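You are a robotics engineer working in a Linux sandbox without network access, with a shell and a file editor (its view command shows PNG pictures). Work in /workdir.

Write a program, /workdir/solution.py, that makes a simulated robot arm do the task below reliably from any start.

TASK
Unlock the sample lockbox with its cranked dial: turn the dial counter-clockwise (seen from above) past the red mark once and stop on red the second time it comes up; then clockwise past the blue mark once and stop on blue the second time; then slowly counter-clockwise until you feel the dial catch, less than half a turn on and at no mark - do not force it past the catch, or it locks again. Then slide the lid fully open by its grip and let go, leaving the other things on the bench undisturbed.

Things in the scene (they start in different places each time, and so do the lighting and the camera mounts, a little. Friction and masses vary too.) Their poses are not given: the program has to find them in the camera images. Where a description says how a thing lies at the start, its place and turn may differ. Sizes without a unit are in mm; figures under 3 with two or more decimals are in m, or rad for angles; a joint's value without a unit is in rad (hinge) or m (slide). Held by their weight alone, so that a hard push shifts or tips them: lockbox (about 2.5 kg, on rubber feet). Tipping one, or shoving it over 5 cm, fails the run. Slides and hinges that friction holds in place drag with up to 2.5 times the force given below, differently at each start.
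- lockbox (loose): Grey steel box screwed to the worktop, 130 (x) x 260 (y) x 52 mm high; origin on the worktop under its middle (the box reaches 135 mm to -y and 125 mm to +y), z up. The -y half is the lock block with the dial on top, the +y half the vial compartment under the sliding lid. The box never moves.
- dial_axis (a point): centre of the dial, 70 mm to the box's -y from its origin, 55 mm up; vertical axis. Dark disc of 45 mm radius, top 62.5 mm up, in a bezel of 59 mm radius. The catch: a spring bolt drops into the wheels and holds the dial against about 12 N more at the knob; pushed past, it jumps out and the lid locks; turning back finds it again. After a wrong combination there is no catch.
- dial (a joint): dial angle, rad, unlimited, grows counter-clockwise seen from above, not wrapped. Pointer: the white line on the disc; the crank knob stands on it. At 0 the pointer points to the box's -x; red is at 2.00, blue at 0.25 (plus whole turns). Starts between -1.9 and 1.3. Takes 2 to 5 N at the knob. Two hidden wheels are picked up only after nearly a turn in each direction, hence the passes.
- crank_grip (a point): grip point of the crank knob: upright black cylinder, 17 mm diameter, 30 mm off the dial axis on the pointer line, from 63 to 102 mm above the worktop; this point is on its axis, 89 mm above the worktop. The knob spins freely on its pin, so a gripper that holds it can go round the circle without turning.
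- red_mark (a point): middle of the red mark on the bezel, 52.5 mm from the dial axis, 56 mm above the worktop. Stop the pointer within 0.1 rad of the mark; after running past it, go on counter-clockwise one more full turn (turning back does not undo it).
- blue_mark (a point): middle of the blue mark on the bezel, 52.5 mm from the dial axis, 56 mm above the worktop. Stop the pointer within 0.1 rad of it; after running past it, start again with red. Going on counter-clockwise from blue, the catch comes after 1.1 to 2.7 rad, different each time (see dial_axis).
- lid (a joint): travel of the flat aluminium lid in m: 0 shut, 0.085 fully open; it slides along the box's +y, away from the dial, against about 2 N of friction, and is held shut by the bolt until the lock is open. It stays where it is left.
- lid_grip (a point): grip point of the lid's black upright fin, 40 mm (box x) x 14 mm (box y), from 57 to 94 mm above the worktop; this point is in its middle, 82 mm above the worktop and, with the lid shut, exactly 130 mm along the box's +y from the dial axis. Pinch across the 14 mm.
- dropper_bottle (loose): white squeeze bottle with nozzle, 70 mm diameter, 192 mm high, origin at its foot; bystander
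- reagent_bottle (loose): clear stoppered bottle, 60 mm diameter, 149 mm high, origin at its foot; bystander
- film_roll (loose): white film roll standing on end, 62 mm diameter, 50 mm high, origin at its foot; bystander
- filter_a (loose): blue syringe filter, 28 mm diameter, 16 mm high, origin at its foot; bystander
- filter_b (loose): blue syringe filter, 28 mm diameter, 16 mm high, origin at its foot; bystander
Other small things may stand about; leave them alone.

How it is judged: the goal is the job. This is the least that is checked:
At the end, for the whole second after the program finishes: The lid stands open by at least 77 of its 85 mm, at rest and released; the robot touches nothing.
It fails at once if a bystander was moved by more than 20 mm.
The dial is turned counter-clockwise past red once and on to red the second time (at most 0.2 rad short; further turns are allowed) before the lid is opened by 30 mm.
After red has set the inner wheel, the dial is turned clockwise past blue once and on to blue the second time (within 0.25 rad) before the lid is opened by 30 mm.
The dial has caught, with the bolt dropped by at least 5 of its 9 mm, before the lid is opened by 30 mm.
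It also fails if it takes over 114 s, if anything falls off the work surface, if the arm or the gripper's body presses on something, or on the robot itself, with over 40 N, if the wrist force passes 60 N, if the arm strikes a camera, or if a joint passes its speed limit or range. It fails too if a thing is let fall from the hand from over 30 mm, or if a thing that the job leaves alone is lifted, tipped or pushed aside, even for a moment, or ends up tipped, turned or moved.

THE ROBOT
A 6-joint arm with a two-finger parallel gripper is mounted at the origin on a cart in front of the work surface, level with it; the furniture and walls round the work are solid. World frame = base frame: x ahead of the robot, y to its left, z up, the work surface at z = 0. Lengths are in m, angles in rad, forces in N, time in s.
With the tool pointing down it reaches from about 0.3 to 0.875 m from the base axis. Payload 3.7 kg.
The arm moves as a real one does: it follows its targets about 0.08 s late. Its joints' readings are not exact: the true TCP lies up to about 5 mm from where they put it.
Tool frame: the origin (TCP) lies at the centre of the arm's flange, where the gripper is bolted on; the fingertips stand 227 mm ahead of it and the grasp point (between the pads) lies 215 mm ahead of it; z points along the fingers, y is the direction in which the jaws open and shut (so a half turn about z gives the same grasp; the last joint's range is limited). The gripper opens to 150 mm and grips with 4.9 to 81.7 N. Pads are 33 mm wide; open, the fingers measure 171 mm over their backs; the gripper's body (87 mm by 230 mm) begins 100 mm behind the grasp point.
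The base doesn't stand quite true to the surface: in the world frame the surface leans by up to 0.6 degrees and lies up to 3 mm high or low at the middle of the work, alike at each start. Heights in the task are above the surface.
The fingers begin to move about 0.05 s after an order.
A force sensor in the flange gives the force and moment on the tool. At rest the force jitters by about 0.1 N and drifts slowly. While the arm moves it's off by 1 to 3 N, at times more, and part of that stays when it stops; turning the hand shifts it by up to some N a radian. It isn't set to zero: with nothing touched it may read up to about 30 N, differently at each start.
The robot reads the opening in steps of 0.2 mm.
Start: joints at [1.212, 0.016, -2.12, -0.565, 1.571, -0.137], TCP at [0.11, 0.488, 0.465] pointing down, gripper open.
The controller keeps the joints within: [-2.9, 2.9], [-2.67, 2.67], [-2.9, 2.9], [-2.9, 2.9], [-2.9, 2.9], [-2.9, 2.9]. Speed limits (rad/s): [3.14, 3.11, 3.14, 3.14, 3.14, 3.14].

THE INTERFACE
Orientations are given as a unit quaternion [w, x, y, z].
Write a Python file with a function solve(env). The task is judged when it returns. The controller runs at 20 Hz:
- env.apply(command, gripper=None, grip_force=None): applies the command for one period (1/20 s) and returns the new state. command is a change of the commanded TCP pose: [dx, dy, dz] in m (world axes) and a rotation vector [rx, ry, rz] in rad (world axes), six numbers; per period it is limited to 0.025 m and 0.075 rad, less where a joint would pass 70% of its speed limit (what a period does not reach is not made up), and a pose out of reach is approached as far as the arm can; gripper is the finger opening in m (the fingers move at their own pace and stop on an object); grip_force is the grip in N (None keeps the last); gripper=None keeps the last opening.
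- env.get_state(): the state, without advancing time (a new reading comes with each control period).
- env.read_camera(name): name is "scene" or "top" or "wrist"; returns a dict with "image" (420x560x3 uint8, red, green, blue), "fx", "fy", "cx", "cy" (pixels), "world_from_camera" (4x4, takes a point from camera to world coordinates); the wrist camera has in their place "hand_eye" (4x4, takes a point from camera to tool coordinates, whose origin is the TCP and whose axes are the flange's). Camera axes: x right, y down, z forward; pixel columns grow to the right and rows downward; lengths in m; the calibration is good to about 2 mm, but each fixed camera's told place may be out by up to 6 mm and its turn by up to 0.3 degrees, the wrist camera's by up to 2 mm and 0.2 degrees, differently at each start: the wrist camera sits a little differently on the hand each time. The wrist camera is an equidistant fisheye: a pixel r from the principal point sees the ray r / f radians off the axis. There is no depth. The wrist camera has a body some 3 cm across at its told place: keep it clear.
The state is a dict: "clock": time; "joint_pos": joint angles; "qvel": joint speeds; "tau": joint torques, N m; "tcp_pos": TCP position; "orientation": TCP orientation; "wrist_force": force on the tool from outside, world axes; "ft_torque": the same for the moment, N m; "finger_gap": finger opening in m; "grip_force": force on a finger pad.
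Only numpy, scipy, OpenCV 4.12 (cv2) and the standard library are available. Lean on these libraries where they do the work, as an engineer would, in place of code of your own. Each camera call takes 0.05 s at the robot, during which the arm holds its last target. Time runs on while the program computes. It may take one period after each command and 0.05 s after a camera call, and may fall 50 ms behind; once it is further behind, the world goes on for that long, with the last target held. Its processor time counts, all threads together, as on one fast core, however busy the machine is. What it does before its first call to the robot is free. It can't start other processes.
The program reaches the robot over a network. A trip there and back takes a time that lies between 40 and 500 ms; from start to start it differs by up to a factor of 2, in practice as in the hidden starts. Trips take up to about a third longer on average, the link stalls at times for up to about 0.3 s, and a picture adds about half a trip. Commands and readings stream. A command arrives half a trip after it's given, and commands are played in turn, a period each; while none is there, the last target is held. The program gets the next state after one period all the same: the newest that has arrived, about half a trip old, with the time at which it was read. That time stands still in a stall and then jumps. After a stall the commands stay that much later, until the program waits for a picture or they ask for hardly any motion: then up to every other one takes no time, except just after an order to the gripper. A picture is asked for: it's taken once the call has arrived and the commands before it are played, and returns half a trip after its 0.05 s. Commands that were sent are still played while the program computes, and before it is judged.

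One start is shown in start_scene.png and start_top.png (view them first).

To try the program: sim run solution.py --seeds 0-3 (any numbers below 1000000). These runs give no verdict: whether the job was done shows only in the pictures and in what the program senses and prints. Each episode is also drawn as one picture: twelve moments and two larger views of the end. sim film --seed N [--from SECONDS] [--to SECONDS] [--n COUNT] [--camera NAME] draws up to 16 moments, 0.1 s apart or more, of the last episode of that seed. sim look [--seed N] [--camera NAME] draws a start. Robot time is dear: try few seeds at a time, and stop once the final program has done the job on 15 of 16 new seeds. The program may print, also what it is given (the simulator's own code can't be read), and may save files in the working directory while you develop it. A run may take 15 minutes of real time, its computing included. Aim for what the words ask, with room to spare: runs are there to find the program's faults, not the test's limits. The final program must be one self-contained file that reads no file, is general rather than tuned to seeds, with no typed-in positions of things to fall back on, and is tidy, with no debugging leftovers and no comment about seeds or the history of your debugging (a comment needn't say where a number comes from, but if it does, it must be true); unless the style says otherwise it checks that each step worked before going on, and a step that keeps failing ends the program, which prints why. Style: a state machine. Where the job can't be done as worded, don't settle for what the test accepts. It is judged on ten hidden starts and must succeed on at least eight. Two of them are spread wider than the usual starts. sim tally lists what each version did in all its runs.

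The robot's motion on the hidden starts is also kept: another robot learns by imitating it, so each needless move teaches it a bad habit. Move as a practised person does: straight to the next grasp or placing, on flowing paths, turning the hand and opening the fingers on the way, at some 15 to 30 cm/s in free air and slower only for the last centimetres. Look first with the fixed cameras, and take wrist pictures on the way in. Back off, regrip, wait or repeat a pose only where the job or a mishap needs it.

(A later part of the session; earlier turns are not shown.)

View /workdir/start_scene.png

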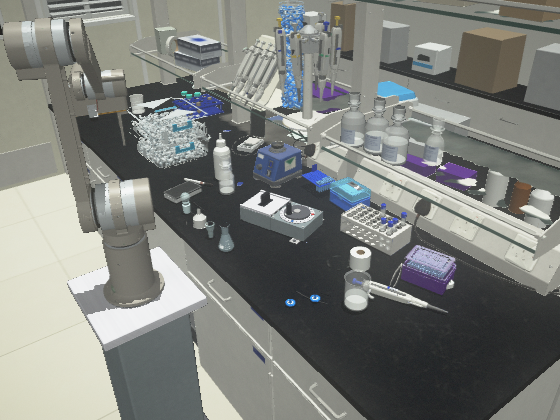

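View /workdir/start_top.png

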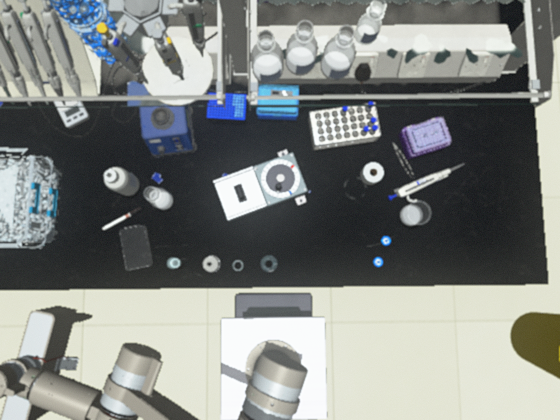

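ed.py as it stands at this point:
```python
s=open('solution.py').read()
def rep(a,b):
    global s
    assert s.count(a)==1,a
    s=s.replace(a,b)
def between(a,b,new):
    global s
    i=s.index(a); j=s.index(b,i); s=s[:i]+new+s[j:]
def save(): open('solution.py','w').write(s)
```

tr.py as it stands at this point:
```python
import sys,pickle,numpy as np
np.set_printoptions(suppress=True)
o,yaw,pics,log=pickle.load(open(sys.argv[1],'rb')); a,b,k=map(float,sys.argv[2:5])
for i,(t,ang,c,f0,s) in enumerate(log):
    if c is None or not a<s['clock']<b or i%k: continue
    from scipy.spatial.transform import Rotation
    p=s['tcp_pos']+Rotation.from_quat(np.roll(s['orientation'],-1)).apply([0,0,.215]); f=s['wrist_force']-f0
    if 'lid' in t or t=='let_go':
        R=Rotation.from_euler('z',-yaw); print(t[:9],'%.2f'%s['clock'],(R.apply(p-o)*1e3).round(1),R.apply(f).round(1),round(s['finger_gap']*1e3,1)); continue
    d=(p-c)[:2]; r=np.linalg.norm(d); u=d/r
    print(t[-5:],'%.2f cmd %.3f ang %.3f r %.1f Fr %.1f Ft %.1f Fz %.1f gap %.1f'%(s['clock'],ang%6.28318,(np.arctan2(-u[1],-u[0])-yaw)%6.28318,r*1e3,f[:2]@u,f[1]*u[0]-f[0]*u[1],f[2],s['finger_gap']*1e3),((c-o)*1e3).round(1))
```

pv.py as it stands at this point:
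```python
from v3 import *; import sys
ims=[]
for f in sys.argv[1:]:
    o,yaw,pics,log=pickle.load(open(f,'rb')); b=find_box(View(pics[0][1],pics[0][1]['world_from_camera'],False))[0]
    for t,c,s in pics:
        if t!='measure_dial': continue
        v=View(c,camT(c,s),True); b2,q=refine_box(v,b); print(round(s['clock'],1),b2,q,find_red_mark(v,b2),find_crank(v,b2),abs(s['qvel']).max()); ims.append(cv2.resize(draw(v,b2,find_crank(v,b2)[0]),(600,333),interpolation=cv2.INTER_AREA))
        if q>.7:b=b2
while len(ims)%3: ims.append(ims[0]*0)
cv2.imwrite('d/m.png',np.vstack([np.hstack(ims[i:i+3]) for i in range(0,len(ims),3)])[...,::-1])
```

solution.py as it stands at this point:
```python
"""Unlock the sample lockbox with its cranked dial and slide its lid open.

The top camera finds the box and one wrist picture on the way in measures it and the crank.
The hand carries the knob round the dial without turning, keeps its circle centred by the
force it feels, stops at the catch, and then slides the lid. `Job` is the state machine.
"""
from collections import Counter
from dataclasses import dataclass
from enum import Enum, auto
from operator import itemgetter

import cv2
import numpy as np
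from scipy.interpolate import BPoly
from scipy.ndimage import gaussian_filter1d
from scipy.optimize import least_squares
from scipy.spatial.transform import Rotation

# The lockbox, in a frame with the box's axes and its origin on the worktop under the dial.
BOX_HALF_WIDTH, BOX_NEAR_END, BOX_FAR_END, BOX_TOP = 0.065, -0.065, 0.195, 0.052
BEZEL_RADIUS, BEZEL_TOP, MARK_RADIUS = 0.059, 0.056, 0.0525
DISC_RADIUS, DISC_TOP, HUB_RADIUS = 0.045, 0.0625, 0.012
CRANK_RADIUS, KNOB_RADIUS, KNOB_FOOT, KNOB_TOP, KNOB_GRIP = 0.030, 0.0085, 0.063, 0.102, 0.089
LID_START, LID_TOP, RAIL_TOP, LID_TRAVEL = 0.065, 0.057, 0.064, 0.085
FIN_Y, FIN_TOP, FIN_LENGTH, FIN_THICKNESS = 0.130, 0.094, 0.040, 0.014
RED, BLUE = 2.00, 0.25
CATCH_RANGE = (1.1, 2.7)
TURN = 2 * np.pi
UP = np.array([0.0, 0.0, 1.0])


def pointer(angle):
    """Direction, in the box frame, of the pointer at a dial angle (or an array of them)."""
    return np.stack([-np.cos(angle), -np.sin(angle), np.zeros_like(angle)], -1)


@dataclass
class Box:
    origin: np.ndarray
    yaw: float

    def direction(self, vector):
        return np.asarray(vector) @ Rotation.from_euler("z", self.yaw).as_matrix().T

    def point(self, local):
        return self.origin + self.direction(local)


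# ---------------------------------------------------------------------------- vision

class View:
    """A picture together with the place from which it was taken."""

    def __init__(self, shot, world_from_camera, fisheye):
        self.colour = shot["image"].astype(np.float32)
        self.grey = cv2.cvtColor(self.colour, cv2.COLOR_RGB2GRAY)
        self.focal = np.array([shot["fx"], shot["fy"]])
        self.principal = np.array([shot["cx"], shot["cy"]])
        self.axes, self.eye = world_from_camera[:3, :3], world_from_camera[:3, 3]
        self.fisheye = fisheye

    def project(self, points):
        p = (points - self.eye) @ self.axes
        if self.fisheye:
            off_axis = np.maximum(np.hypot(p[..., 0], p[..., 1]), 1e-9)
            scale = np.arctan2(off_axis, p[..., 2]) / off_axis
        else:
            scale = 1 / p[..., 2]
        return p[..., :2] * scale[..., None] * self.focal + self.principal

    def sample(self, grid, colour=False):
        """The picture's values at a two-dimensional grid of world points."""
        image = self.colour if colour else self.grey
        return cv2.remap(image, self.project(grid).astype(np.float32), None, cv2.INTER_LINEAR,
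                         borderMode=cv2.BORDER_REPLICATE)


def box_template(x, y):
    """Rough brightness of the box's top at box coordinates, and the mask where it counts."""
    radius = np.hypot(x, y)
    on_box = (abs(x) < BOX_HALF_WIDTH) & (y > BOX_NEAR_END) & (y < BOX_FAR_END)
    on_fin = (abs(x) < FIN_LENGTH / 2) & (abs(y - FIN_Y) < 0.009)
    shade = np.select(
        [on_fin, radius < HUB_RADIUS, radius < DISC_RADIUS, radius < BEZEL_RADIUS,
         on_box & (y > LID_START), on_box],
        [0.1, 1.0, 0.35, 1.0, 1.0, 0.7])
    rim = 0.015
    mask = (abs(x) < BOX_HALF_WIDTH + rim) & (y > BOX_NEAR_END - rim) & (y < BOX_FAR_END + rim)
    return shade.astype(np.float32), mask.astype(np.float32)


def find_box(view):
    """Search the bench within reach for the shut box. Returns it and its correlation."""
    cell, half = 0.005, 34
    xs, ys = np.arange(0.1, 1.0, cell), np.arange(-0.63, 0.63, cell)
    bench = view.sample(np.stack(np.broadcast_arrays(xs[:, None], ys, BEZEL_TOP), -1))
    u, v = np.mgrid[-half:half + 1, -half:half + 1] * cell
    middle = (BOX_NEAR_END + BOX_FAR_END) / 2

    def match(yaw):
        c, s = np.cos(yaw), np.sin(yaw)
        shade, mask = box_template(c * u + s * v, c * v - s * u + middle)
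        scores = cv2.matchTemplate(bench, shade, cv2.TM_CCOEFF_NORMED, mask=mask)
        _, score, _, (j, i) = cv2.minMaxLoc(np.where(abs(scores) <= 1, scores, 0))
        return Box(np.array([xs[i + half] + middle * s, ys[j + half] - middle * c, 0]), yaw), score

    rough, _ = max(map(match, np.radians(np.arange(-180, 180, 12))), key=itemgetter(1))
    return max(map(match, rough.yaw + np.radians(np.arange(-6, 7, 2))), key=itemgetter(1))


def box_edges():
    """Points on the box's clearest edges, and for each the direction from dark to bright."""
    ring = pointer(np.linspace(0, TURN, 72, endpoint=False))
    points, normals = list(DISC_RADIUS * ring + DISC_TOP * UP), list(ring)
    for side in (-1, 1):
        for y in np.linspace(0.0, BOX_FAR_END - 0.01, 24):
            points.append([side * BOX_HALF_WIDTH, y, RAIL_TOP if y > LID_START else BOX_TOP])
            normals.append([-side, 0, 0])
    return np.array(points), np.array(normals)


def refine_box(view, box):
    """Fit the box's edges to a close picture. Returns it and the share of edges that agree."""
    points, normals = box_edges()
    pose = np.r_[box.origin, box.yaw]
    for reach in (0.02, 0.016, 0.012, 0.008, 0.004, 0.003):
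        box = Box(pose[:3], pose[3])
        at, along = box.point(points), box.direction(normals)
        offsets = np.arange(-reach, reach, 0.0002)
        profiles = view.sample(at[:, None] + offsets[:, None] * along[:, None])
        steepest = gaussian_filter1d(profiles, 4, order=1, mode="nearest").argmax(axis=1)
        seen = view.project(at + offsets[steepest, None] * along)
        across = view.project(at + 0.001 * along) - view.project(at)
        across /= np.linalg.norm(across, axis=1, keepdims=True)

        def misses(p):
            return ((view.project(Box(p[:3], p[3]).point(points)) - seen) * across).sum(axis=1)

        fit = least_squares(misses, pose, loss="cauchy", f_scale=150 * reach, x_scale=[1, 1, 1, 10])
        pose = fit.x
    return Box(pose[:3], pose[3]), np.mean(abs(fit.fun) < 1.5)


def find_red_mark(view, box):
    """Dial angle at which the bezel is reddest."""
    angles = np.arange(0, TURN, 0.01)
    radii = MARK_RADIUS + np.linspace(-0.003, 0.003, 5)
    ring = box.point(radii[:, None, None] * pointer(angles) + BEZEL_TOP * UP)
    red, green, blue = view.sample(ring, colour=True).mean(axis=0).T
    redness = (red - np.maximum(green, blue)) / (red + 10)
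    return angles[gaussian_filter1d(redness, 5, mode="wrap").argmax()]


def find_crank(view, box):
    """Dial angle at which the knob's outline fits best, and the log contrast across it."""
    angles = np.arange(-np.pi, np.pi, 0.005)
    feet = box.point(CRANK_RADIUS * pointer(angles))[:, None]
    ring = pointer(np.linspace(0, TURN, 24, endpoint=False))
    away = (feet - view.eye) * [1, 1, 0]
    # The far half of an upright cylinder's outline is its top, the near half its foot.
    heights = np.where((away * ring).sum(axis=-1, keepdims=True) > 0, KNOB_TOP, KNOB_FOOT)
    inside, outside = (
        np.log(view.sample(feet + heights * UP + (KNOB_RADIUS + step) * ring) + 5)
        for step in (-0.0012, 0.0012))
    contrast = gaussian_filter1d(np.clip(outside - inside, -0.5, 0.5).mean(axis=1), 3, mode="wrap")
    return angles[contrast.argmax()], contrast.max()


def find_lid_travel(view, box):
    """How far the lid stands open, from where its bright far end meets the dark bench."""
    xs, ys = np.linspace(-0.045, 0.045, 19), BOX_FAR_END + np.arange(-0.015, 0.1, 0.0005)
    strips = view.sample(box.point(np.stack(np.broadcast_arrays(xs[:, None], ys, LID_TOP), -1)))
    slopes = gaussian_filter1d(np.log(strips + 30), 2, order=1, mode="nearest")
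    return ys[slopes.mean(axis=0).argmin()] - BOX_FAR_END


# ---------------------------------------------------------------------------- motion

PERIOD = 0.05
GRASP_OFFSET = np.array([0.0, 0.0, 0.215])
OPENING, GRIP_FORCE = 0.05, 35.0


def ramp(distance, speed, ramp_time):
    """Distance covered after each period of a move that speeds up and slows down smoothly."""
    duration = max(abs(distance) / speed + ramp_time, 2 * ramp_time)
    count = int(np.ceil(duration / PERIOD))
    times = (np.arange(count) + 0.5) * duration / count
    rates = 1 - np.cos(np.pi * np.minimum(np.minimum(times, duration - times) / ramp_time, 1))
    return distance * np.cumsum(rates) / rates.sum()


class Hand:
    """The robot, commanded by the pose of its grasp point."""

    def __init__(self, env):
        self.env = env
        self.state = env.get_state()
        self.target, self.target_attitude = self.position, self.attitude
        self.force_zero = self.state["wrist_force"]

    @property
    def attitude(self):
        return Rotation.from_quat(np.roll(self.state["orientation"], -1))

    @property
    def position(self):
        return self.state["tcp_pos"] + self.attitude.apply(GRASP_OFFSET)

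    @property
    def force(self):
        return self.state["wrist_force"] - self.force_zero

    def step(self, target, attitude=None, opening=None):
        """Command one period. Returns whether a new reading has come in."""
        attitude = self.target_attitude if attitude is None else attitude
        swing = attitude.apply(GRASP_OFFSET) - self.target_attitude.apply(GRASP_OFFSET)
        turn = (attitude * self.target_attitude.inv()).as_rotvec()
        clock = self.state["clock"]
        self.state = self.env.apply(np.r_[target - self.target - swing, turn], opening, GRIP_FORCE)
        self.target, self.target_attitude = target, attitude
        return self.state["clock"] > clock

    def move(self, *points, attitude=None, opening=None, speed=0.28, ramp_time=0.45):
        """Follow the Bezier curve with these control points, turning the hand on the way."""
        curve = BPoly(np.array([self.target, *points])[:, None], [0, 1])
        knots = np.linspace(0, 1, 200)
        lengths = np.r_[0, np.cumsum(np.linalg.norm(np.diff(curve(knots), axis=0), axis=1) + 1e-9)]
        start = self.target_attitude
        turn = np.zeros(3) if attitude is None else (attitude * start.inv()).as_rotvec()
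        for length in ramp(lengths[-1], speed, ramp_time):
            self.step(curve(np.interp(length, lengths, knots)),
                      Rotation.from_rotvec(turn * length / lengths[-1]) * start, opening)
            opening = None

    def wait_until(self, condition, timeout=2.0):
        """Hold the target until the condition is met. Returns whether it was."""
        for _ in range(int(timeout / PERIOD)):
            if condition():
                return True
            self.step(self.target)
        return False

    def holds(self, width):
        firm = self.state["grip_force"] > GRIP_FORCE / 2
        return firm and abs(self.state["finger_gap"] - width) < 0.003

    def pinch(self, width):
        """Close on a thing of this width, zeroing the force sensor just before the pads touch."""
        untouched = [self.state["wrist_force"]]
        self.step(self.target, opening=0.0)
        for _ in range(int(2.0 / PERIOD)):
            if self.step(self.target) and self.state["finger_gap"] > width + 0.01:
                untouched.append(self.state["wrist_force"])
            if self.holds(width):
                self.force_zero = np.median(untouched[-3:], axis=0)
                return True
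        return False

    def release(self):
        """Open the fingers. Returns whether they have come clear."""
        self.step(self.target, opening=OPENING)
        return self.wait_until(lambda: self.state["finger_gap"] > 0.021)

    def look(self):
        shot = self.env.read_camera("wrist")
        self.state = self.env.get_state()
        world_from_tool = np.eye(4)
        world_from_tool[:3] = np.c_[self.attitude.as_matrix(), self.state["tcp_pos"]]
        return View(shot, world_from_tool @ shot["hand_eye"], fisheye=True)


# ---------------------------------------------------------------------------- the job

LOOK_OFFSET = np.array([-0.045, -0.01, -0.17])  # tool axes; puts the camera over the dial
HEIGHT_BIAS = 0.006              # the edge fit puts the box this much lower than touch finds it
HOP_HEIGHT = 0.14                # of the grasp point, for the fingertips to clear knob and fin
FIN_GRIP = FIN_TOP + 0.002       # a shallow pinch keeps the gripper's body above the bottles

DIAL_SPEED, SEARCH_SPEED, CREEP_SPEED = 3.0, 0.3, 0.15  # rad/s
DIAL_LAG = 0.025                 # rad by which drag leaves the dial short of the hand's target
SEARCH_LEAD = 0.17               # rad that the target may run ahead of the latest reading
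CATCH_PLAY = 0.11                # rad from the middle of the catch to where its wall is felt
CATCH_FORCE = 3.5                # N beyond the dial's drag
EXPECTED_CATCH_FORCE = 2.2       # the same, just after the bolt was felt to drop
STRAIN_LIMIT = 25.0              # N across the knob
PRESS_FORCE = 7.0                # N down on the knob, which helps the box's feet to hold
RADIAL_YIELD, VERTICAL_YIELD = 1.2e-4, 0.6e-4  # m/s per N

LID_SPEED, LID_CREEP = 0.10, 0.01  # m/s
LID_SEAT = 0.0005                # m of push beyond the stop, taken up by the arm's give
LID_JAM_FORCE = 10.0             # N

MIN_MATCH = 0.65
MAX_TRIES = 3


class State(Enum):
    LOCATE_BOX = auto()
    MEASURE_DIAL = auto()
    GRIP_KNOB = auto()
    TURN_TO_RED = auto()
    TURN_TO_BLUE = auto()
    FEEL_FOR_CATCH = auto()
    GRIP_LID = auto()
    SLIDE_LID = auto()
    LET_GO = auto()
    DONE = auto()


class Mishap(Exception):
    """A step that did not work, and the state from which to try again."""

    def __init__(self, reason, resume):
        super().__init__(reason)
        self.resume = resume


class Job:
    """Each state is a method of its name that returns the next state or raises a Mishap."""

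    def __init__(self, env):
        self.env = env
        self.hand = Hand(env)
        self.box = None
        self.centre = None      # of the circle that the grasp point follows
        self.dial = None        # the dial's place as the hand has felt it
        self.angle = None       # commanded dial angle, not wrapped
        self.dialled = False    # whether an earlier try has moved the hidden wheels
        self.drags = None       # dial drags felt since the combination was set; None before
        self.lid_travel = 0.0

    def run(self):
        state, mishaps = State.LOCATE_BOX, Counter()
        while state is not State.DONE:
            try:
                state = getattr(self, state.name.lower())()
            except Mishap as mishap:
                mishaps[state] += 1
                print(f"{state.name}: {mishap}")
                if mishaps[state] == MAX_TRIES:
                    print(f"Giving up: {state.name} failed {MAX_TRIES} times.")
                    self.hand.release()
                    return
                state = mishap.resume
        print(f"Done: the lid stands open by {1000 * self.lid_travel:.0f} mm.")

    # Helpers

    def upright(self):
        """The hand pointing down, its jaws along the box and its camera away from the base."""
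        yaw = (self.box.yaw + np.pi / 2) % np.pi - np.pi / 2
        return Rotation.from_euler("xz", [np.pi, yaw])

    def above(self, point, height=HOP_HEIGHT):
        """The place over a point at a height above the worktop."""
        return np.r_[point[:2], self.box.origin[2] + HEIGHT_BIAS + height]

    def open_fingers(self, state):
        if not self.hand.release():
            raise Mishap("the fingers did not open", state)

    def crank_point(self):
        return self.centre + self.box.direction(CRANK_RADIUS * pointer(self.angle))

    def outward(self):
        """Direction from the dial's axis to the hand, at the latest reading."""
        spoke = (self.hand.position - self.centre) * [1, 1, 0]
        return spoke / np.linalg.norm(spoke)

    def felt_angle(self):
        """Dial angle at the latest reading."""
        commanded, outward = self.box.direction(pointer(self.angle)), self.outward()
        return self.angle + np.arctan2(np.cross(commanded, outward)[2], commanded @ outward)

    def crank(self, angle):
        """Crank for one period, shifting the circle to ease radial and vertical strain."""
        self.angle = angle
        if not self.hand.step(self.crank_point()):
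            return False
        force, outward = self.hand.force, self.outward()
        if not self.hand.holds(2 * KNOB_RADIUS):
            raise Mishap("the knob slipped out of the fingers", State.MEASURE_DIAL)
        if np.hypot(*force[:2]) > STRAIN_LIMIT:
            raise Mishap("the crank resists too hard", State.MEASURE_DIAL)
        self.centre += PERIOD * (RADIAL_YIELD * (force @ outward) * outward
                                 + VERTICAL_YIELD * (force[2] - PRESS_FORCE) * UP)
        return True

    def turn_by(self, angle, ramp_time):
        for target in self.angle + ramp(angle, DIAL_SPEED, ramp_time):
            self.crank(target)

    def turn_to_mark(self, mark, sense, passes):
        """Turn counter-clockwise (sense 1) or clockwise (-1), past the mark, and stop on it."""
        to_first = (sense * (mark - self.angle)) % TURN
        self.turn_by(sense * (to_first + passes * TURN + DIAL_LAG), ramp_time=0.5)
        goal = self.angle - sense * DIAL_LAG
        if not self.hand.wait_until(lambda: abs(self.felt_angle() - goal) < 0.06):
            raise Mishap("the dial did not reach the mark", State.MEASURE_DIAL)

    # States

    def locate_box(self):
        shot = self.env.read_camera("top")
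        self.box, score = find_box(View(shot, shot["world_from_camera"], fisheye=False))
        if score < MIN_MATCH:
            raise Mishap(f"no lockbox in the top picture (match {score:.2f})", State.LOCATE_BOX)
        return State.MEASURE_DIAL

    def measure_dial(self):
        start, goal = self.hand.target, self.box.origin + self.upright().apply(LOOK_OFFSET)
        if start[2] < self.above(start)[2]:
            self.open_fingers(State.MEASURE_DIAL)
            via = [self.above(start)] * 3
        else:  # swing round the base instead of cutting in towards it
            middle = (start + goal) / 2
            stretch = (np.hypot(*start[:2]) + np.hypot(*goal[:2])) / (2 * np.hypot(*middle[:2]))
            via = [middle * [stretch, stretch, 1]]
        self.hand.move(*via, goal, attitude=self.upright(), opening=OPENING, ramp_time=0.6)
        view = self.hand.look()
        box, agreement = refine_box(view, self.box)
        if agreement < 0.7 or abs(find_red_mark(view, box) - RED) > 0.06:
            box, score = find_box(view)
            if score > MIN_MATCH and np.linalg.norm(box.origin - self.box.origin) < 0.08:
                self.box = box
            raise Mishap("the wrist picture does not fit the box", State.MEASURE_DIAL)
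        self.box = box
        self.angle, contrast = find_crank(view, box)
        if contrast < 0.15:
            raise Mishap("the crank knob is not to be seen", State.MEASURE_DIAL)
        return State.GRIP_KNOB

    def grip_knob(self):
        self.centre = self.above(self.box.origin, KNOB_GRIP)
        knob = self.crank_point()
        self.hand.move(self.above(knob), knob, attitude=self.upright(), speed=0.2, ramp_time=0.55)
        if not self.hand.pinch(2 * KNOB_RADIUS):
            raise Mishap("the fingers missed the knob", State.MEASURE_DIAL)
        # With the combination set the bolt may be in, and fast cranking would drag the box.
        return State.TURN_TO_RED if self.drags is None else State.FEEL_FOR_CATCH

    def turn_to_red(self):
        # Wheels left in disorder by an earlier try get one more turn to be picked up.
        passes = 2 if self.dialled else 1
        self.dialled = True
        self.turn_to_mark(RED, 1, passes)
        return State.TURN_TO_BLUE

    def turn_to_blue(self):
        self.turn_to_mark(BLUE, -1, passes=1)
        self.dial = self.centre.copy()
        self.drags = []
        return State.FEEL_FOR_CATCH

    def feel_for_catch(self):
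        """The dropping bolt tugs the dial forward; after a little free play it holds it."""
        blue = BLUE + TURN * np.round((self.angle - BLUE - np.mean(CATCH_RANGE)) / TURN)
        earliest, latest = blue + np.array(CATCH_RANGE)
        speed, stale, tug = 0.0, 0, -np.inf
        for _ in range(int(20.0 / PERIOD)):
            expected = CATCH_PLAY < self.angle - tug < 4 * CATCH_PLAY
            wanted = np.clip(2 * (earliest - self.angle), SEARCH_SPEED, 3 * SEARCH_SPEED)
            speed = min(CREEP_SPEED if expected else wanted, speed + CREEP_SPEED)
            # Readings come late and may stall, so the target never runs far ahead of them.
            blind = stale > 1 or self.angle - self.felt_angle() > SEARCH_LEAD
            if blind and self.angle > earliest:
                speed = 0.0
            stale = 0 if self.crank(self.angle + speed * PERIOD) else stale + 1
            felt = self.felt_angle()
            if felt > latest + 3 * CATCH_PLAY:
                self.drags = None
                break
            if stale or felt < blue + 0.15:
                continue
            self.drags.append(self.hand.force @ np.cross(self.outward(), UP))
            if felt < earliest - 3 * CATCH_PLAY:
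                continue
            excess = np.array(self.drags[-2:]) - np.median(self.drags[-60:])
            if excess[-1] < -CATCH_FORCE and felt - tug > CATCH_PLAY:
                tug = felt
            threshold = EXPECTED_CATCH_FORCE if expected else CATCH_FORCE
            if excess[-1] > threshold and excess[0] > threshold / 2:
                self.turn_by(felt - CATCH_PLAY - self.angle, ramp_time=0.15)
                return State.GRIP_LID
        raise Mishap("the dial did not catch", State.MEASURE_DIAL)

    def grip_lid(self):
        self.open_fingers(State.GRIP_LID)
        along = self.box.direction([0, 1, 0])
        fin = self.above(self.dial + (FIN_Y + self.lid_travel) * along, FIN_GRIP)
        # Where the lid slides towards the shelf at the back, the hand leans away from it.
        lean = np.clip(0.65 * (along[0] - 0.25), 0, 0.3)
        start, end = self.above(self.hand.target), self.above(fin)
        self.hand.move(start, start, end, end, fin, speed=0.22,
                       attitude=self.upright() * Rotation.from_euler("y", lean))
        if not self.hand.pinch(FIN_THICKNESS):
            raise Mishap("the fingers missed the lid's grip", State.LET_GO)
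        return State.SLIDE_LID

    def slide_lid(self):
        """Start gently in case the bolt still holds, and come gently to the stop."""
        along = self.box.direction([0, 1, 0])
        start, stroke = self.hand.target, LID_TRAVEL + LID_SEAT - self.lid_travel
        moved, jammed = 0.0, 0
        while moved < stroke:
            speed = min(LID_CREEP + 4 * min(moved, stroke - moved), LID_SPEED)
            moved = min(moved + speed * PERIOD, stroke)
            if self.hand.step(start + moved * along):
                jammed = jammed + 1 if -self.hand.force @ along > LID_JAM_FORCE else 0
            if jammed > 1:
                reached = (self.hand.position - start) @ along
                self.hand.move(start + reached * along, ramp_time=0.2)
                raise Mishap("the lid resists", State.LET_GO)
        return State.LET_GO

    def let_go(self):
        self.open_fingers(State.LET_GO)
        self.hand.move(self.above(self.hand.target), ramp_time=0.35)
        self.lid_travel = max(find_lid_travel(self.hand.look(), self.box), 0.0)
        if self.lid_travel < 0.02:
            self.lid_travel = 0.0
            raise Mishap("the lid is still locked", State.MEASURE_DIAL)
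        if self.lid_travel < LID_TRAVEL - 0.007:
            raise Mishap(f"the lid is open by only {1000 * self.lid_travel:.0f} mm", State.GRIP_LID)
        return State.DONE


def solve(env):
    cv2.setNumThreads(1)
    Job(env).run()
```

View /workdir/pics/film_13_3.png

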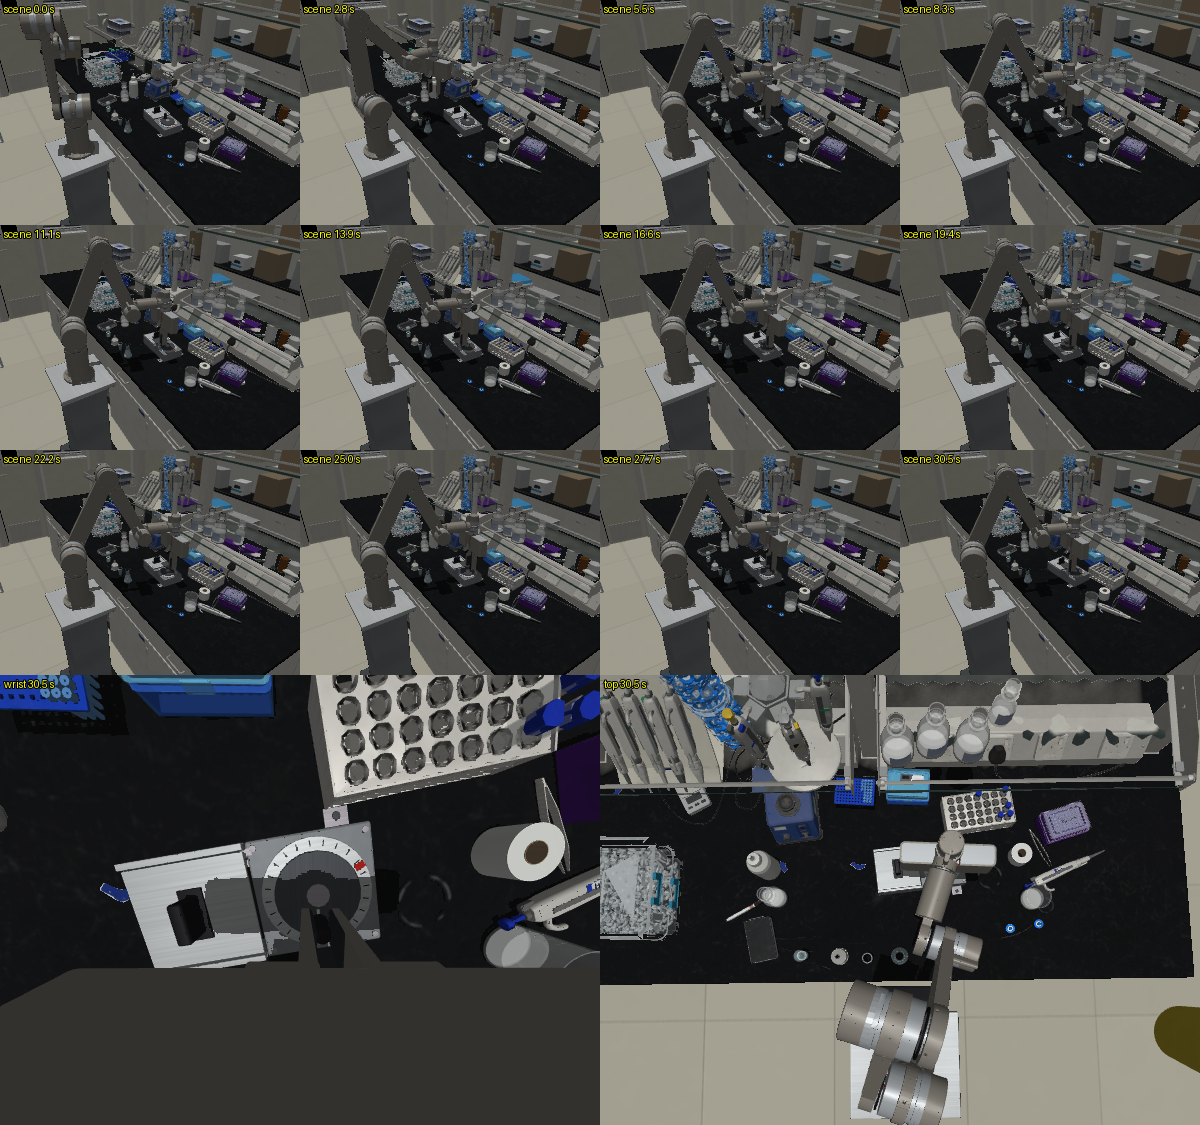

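```bash
cd /workdir; python3 - <<'E'
from ed import *
rep("DIAL_SPEED, SEARCH_SPEED, CREEP_SPEED = 3.0, 0.3, 0.15","DIAL_SPEED, REDO_SPEED, SEARCH_SPEED, CREEP_SPEED = 3.0, 1.0, 0.3, 0.15")
rep("SEARCH_LEAD = 0.17","SEARCH_LEAD = 0.21")
rep("STRAIN_LIMIT = ","BIND_FORCE, BIND_ANGLE = 10.0, 0.4  # a drag above this for so far means that the box is sliding\nSTRAIN_LIMIT = ")
rep("RADIAL_YIELD, VERTICAL_YIELD =","REDO_PRESS_FORCE = 25.0          # the same, where the bolt may have to be lifted out of a wheel\nRADIAL_YIELD, VERTICAL_YIELD =")
rep("def crank(self, angle):","def crank(self, angle, press=PRESS_FORCE):")
rep("(force[2] - PRESS_FORCE)","(force[2] - press)")
rep('''    def crank(self, a''','''    def drag(self):
        """Force with which the knob resists a counter-clockwise turn."""
        return self.hand.force @ np.cross(self.outward(), UP)

    def crank(self, a''')
rep('''"""Crank for one period, shifting the circle to ease radial and vertical strain."""''','''"""Crank for one period, shifting the circle to ease radial and vertical strain.

        Returns whether a new reading has come in.
        """''')
rep("self.drags.append(self.hand.force @ np.cross(self.outward(), UP))","self.drags.append(self.drag())")
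between("    def turn_by","        goal = self.angle - sense",'''    def turn_to_mark(self, mark, sense, passes=1, speed=DIAL_SPEED, press=PRESS_FORCE):
        """Turn counter-clockwise (sense 1) or clockwise (-1), past the mark, and stop on it."""
        sweep = (sense * (mark - self.angle)) % TURN + passes * TURN + DIAL_LAG
        last_free = self.angle
        for angle in self.angle + ramp(sense * sweep, speed, ramp_time=0.5):
            self.crank(angle, press)
            if sense * self.drag() < BIND_FORCE:
                last_free = self.felt_angle()
            elif abs(self.felt_angle() - last_free) > BIND_ANGLE:
                raise Mishap("the dial binds", State.MEASURE_DIAL)
''')
between("        # Wheels left in","        return State.TURN_TO_BLUE",'''        if self.dialled:
            # Wheels left from an earlier try need one more turn and may snag on the bolt.
            for _ in range(int(2.0 / PERIOD)):
                self.crank(self.angle, REDO_PRESS_FORCE)
            self.turn_to_mark(RED, 1, passes=2, speed=REDO_SPEED, press=REDO_PRESS_FORCE)
        else:
            self.dialled = True
            self.turn_to_mark(RED, 1)
''')
rep("(BLUE, -1, passes=1)","(BLUE, -1)")
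rep("                self.turn_by(felt - CATCH_PLAY - self.angle, ramp_time=0.15)\n","                for angle in self.angle + ramp(felt - CATCH_PLAY - self.angle, DIAL_SPEED, 0.15):\n                    self.crank(angle)\n")
save()
E
cat > inj.py <<'E'
_blue=Job.turn_to_blue; _feel=Job.feel_for_catch; N=Counter()
def by(self,d):
    for a in self.angle+ramp(d,3,.35): self.crank(a)
def b(self):
    N['b']+=1; r=_blue(self)
    if N['b']==1: by(self,-.5); by(self,.5)
    return r
def f(self):
    N['f']+=1
    if N['f']==2: by(self,.6); return State.GRIP_LID
    return _feel(self)
Job.turn_to_blue=b; Job.feel_for_catch=f
E
mv d/r_* old/; cat solution.py tail.py inj.py > dev2.py; sim run dev2.py --seeds 3; python3 tr.py d/r_* 27 38 4; python3 pv.py d/r_*
```

```text
seed 3: ran (77.63 s, 0.16 s of it while the program computed)
  peaks (forces smoothed over 0.04 s; joint_speed as a share of its limit): {'wrist_N': 44.73, 'joint_speed': 0.2}
  printed:
    FEEL_FOR_CATCH: the dial did not catch
    SLIDE_LID: the lid resists
    LET_GO: the lid is still locked
    LET_GO: the lid is open by only 77 mm
    LET_GO: the lid is open by only 77 mm
    Giving up: LET_GO failed 3 times.
    d/r_537_-81.pkl Box(origin=array([ 0.53793861, -0.08177347, -0.00690937]), yaw=np.float64(-0.04545407517415211))
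seed 3 drawn, picture: /workdir/pics/film_14_3.png
1 run
_knob 27.05 cmd 3.432 ang 3.423 r 30.1 Fr -0.0 Ft 0.2 Fz -0.1 gap 49.9 [-1.2 -8.1 94.6]
_knob 27.27 cmd 3.432 ang 3.422 r 30.6 Fr -0.3 Ft -0.3 Fz 0.3 gap 35.0 [-1.2 -8.1 94.6]
o_red 27.45 cmd 3.432 ang 3.423 r 30.5 Fr -1.2 Ft -0.9 Fz 0.6 gap 16.1 [-1.2 -8.1 94.6]
o_red 27.65 cmd 3.432 ang 3.424 r 30.4 Fr -0.6 Ft -1.6 Fz -0.7 gap 16.1 [-1.2 -8.1 94.3]
o_red 27.86 cmd 3.432 ang 3.424 r 30.4 Fr -0.4 Ft -1.8 Fz -0.9 gap 16.1 [-1.2 -8.1 94. ]
o_red 28.06 cmd 3.432 ang 3.425 r 30.4 Fr -0.4 Ft -1.5 Fz -1.8 gap 16.1 [-1.3 -8.1 93.7]
o_red 28.26 cmd 3.432 ang 3.423 r 30.6 Fr -2.3 Ft -0.6 Fz 1.8 gap 16.1 [-1.3 -8.1 93.4]
o_red 28.48 cmd 3.432 ang 3.419 r 30.9 Fr -5.0 Ft 1.5 Fz 7.8 gap 16.1 [-1.3 -8.1 93.1]
o_red 28.67 cmd 3.432 ang 3.418 r 31.1 Fr -6.0 Ft 1.5 Fz 9.4 gap 16.1 [-1.5 -8.1 92.9]
o_red 28.87 cmd 3.432 ang 3.417 r 31.2 Fr -6.3 Ft 1.8 Fz 10.4 gap 16.1 [-1.6 -8.2 92.8]
o_red 29.04 cmd 3.432 ang 3.417 r 31.4 Fr -6.5 Ft 1.7 Fz 11.4 gap 16.1 [-1.8 -8.2 92.6]
o_red 29.27 cmd 3.432 ang 3.416 r 31.6 Fr -6.6 Ft 1.6 Fz 12.0 gap 16.1 [-1.9 -8.2 92.4]
o_red 29.43 cmd 3.432 ang 3.417 r 31.7 Fr -6.3 Ft 1.6 Fz 12.6 gap 16.1 [-2.1 -8.3 92.3]
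o_red 29.67 cmd 3.477 ang 3.417 r 31.9 Fr -6.1 Ft 1.7 Fz 13.2 gap 16.1 [-2.2 -8.3 92.1]
o_red 29.85 cmd 3.632 ang 3.417 r 32.0 Fr -5.7 Ft 1.6 Fz 13.5 gap 16.1 [-2.4 -8.3 92. ]
o_red 30.07 cmd 3.831 ang 3.458 r 32.1 Fr -6.1 Ft -1.8 Fz 17.9 gap 16.1 [-2.5 -8.4 91.8]
o_red 30.25 cmd 4.031 ang 3.602 r 32.1 Fr -4.5 Ft -1.8 Fz 16.3 gap 16.1 [-2.6 -8.4 91.8]
o_red 30.48 cmd 4.231 ang 3.813 r 31.8 Fr -2.4 Ft -2.4 Fz 14.4 gap 16.1 [-2.7 -8.5 91.6]
o_red 30.67 cmd 4.431 ang 3.997 r 31.6 Fr -0.9 Ft -1.9 Fz 14.7 gap 16.1 [-2.7 -8.5 91.5]
o_red 30.86 cmd 4.631 ang 4.179 r 31.3 Fr 0.2 Ft -1.7 Fz 15.0 gap 16.1 [-2.7 -8.5 91.4]
o_red 31.05 cmd 4.831 ang 4.362 r 30.9 Fr 0.9 Ft -2.2 Fz 15.0 gap 16.1 [-2.7 -8.5 91.3]
o_red 31.27 cmd 5.031 ang 4.580 r 30.6 Fr -0.8 Ft -1.7 Fz 15.0 gap 16.1 [-2.7 -8.5 91.2]
o_red 31.47 cmd 5.231 ang 4.764 r 30.2 Fr 0.9 Ft -2.0 Fz 15.6 gap 16.1 [-2.7 -8.5 91. ]
o_red 31.62 cmd 5.431 ang 4.916 r 29.8 Fr 1.5 Ft -1.9 Fz 16.9 gap 16.1 [-2.7 -8.4 90.9]
o_red 31.87 cmd 5.631 ang 5.149 r 29.2 Fr 3.8 Ft -1.7 Fz 19.2 gap 16.1 [-2.7 -8.4 90.8]
o_red 32.06 cmd 5.831 ang 5.331 r 28.7 Fr 6.7 Ft -3.5 Fz 20.9 gap 16.1 [-2.8 -8.3 90.8]
o_red 32.27 cmd 6.030 ang 5.544 r 28.1 Fr 11.2 Ft -2.4 Fz 26.7 gap 16.1 [-2.9 -8.1 90.8]
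o_red 32.45 cmd 6.230 ang 5.730 r 27.5 Fr 13.9 Ft -3.5 Fz 30.6 gap 16.1 [-3.1 -8.  90.8]
o_red 32.67 cmd 0.147 ang 5.978 r 26.8 Fr 17.2 Ft -5.5 Fz 35.5 gap 16.1 [-3.4 -7.8 90.9]
o_red 32.86 cmd 0.347 ang 6.144 r 26.2 Fr 19.4 Ft -14.2 Fz 37.6 gap 16.1 [-3.8 -7.7 91. ]
o_red 33.08 cmd 0.547 ang 0.215 r 26.5 Fr 4.7 Ft -4.6 Fz 18.3 gap 16.1 [-4.2 -7.6 91.1]
o_red 33.25 cmd 0.747 ang 0.413 r 26.8 Fr 2.1 Ft -4.2 Fz 15.8 gap 16.1 [-4.2 -7.7 91. ]
o_red 33.47 cmd 0.947 ang 0.655 r 27.1 Fr 3.6 Ft -3.6 Fz 16.7 gap 16.1 [-4.3 -7.7 90.9]
o_red 33.67 cmd 1.147 ang 0.883 r 27.6 Fr 2.5 Ft -4.2 Fz 15.9 gap 16.1 [-4.4 -7.7 90.8]
o_red 33.88 cmd 1.347 ang 1.113 r 28.2 Fr 2.2 Ft -4.6 Fz 16.5 gap 16.1 [-4.4 -7.8 90.7]
o_red 34.07 cmd 1.547 ang 1.318 r 28.9 Fr 1.9 Ft -3.4 Fz 16.2 gap 16.1 [-4.4 -7.8 90.6]
o_red 34.27 cmd 1.747 ang 1.525 r 29.8 Fr -0.9 Ft -3.4 Fz 16.1 gap 16.1 [-4.4 -7.9 90.5]
o_red 34.43 cmd 1.946 ang 1.683 r 30.5 Fr -1.9 Ft -3.8 Fz 17.2 gap 16.1 [-4.4 -7.8 90.4]
o_red 34.64 cmd 2.146 ang 1.886 r 31.3 Fr -1.4 Ft -3.1 Fz 16.8 gap 16.1 [-4.4 -7.8 90.3]
o_red 34.84 cmd 2.346 ang 2.076 r 32.0 Fr -1.7 Ft -3.4 Fz 18.1 gap 16.1 [-4.4 -7.7 90.2]
o_red 35.07 cmd 2.546 ang 2.279 r 32.8 Fr -2.8 Ft -4.4 Fz 18.4 gap 16.1 [-4.5 -7.7 90.1]
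o_red 35.27 cmd 2.746 ang 2.450 r 33.4 Fr -4.2 Ft -7.4 Fz 20.5 gap 16.1 [-4.5 -7.7 90. ]
o_red 35.47 cmd 2.946 ang 2.622 r 33.8 Fr -2.1 Ft -3.9 Fz 18.6 gap 16.1 [-4.6 -7.6 90. ]
o_red 35.66 cmd 3.146 ang 2.797 r 34.0 Fr -0.9 Ft -4.5 Fz 18.0 gap 16.1 [-4.6 -7.6 89.9]
o_red 35.88 cmd 3.346 ang 2.987 r 34.1 Fr -0.2 Ft -4.3 Fz 16.9 gap 16.1 [-4.6 -7.6 89.8]
o_red 36.07 cmd 3.546 ang 3.152 r 34.2 Fr -2.6 Ft -4.4 Fz 20.7 gap 16.1 [-4.7 -7.6 89.7]
o_red 36.27 cmd 3.746 ang 3.322 r 34.2 Fr -4.3 Ft -3.9 Fz 23.9 gap 16.1 [-4.8 -7.6 89.7]
o_red 36.48 cmd 3.946 ang 3.494 r 33.9 Fr -2.2 Ft -4.2 Fz 22.2 gap 16.1 [-4.8 -7.6 89.7]
o_red 36.66 cmd 4.146 ang 3.659 r 33.4 Fr -0.9 Ft -3.9 Fz 21.0 gap 16.1 [-4.9 -7.6 89.6]
o_red 36.88 cmd 4.345 ang 3.859 r 32.7 Fr -0.4 Ft -4.4 Fz 20.0 gap 16.1 [-4.9 -7.6 89.6]
o_red 37.04 cmd 4.545 ang 4.013 r 32.2 Fr 1.1 Ft -4.5 Fz 20.2 gap 16.1 [-4.9 -7.6 89.5]
o_red 37.25 cmd 4.745 ang 4.209 r 31.3 Fr 0.9 Ft -4.2 Fz 20.4 gap 16.1 [-4.9 -7.6 89.4]
o_red 37.42 cmd 4.945 ang 4.376 r 30.6 Fr 0.6 Ft -4.8 Fz 20.4 gap 16.1 [-4.9 -7.6 89.4]
o_red 37.67 cmd 5.145 ang 4.611 r 29.8 Fr -2.0 Ft -4.9 Fz 20.0 gap 16.1 [-4.9 -7.6 89.3]
o_red 37.86 cmd 5.345 ang 4.799 r 29.1 Fr -0.9 Ft -4.2 Fz 20.4 gap 16.1 [-4.9 -7.6 89.3]
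4.0 Box(origin=array([ 0.53811097, -0.08988339, -0.00702348]), yaw=np.float64(-0.04768849582320525)) 0.9833333333333333 2.0 (np.float64(-1.6215926535898255), np.float32(0.49302822)) 0.0021309488640626397
25.7 Box(origin=array([ 0.5367229 , -0.08985426, -0.0072863 ]), yaw=np.float64(-0.04928555217707195)) 0.975 2.0 (np.float64(-2.8515926535897993), np.float32(0.49551776)) 0.00425915239731205
58.0 Box(origin=array([ 0.53793861, -0.08177347, -0.00690937]), yaw=np.float64(-0.04545407517415211)) 0.975 2.0 (np.float64(0.7784073464101233), np.float32(0.45634317)) 0.002365337492065811
```

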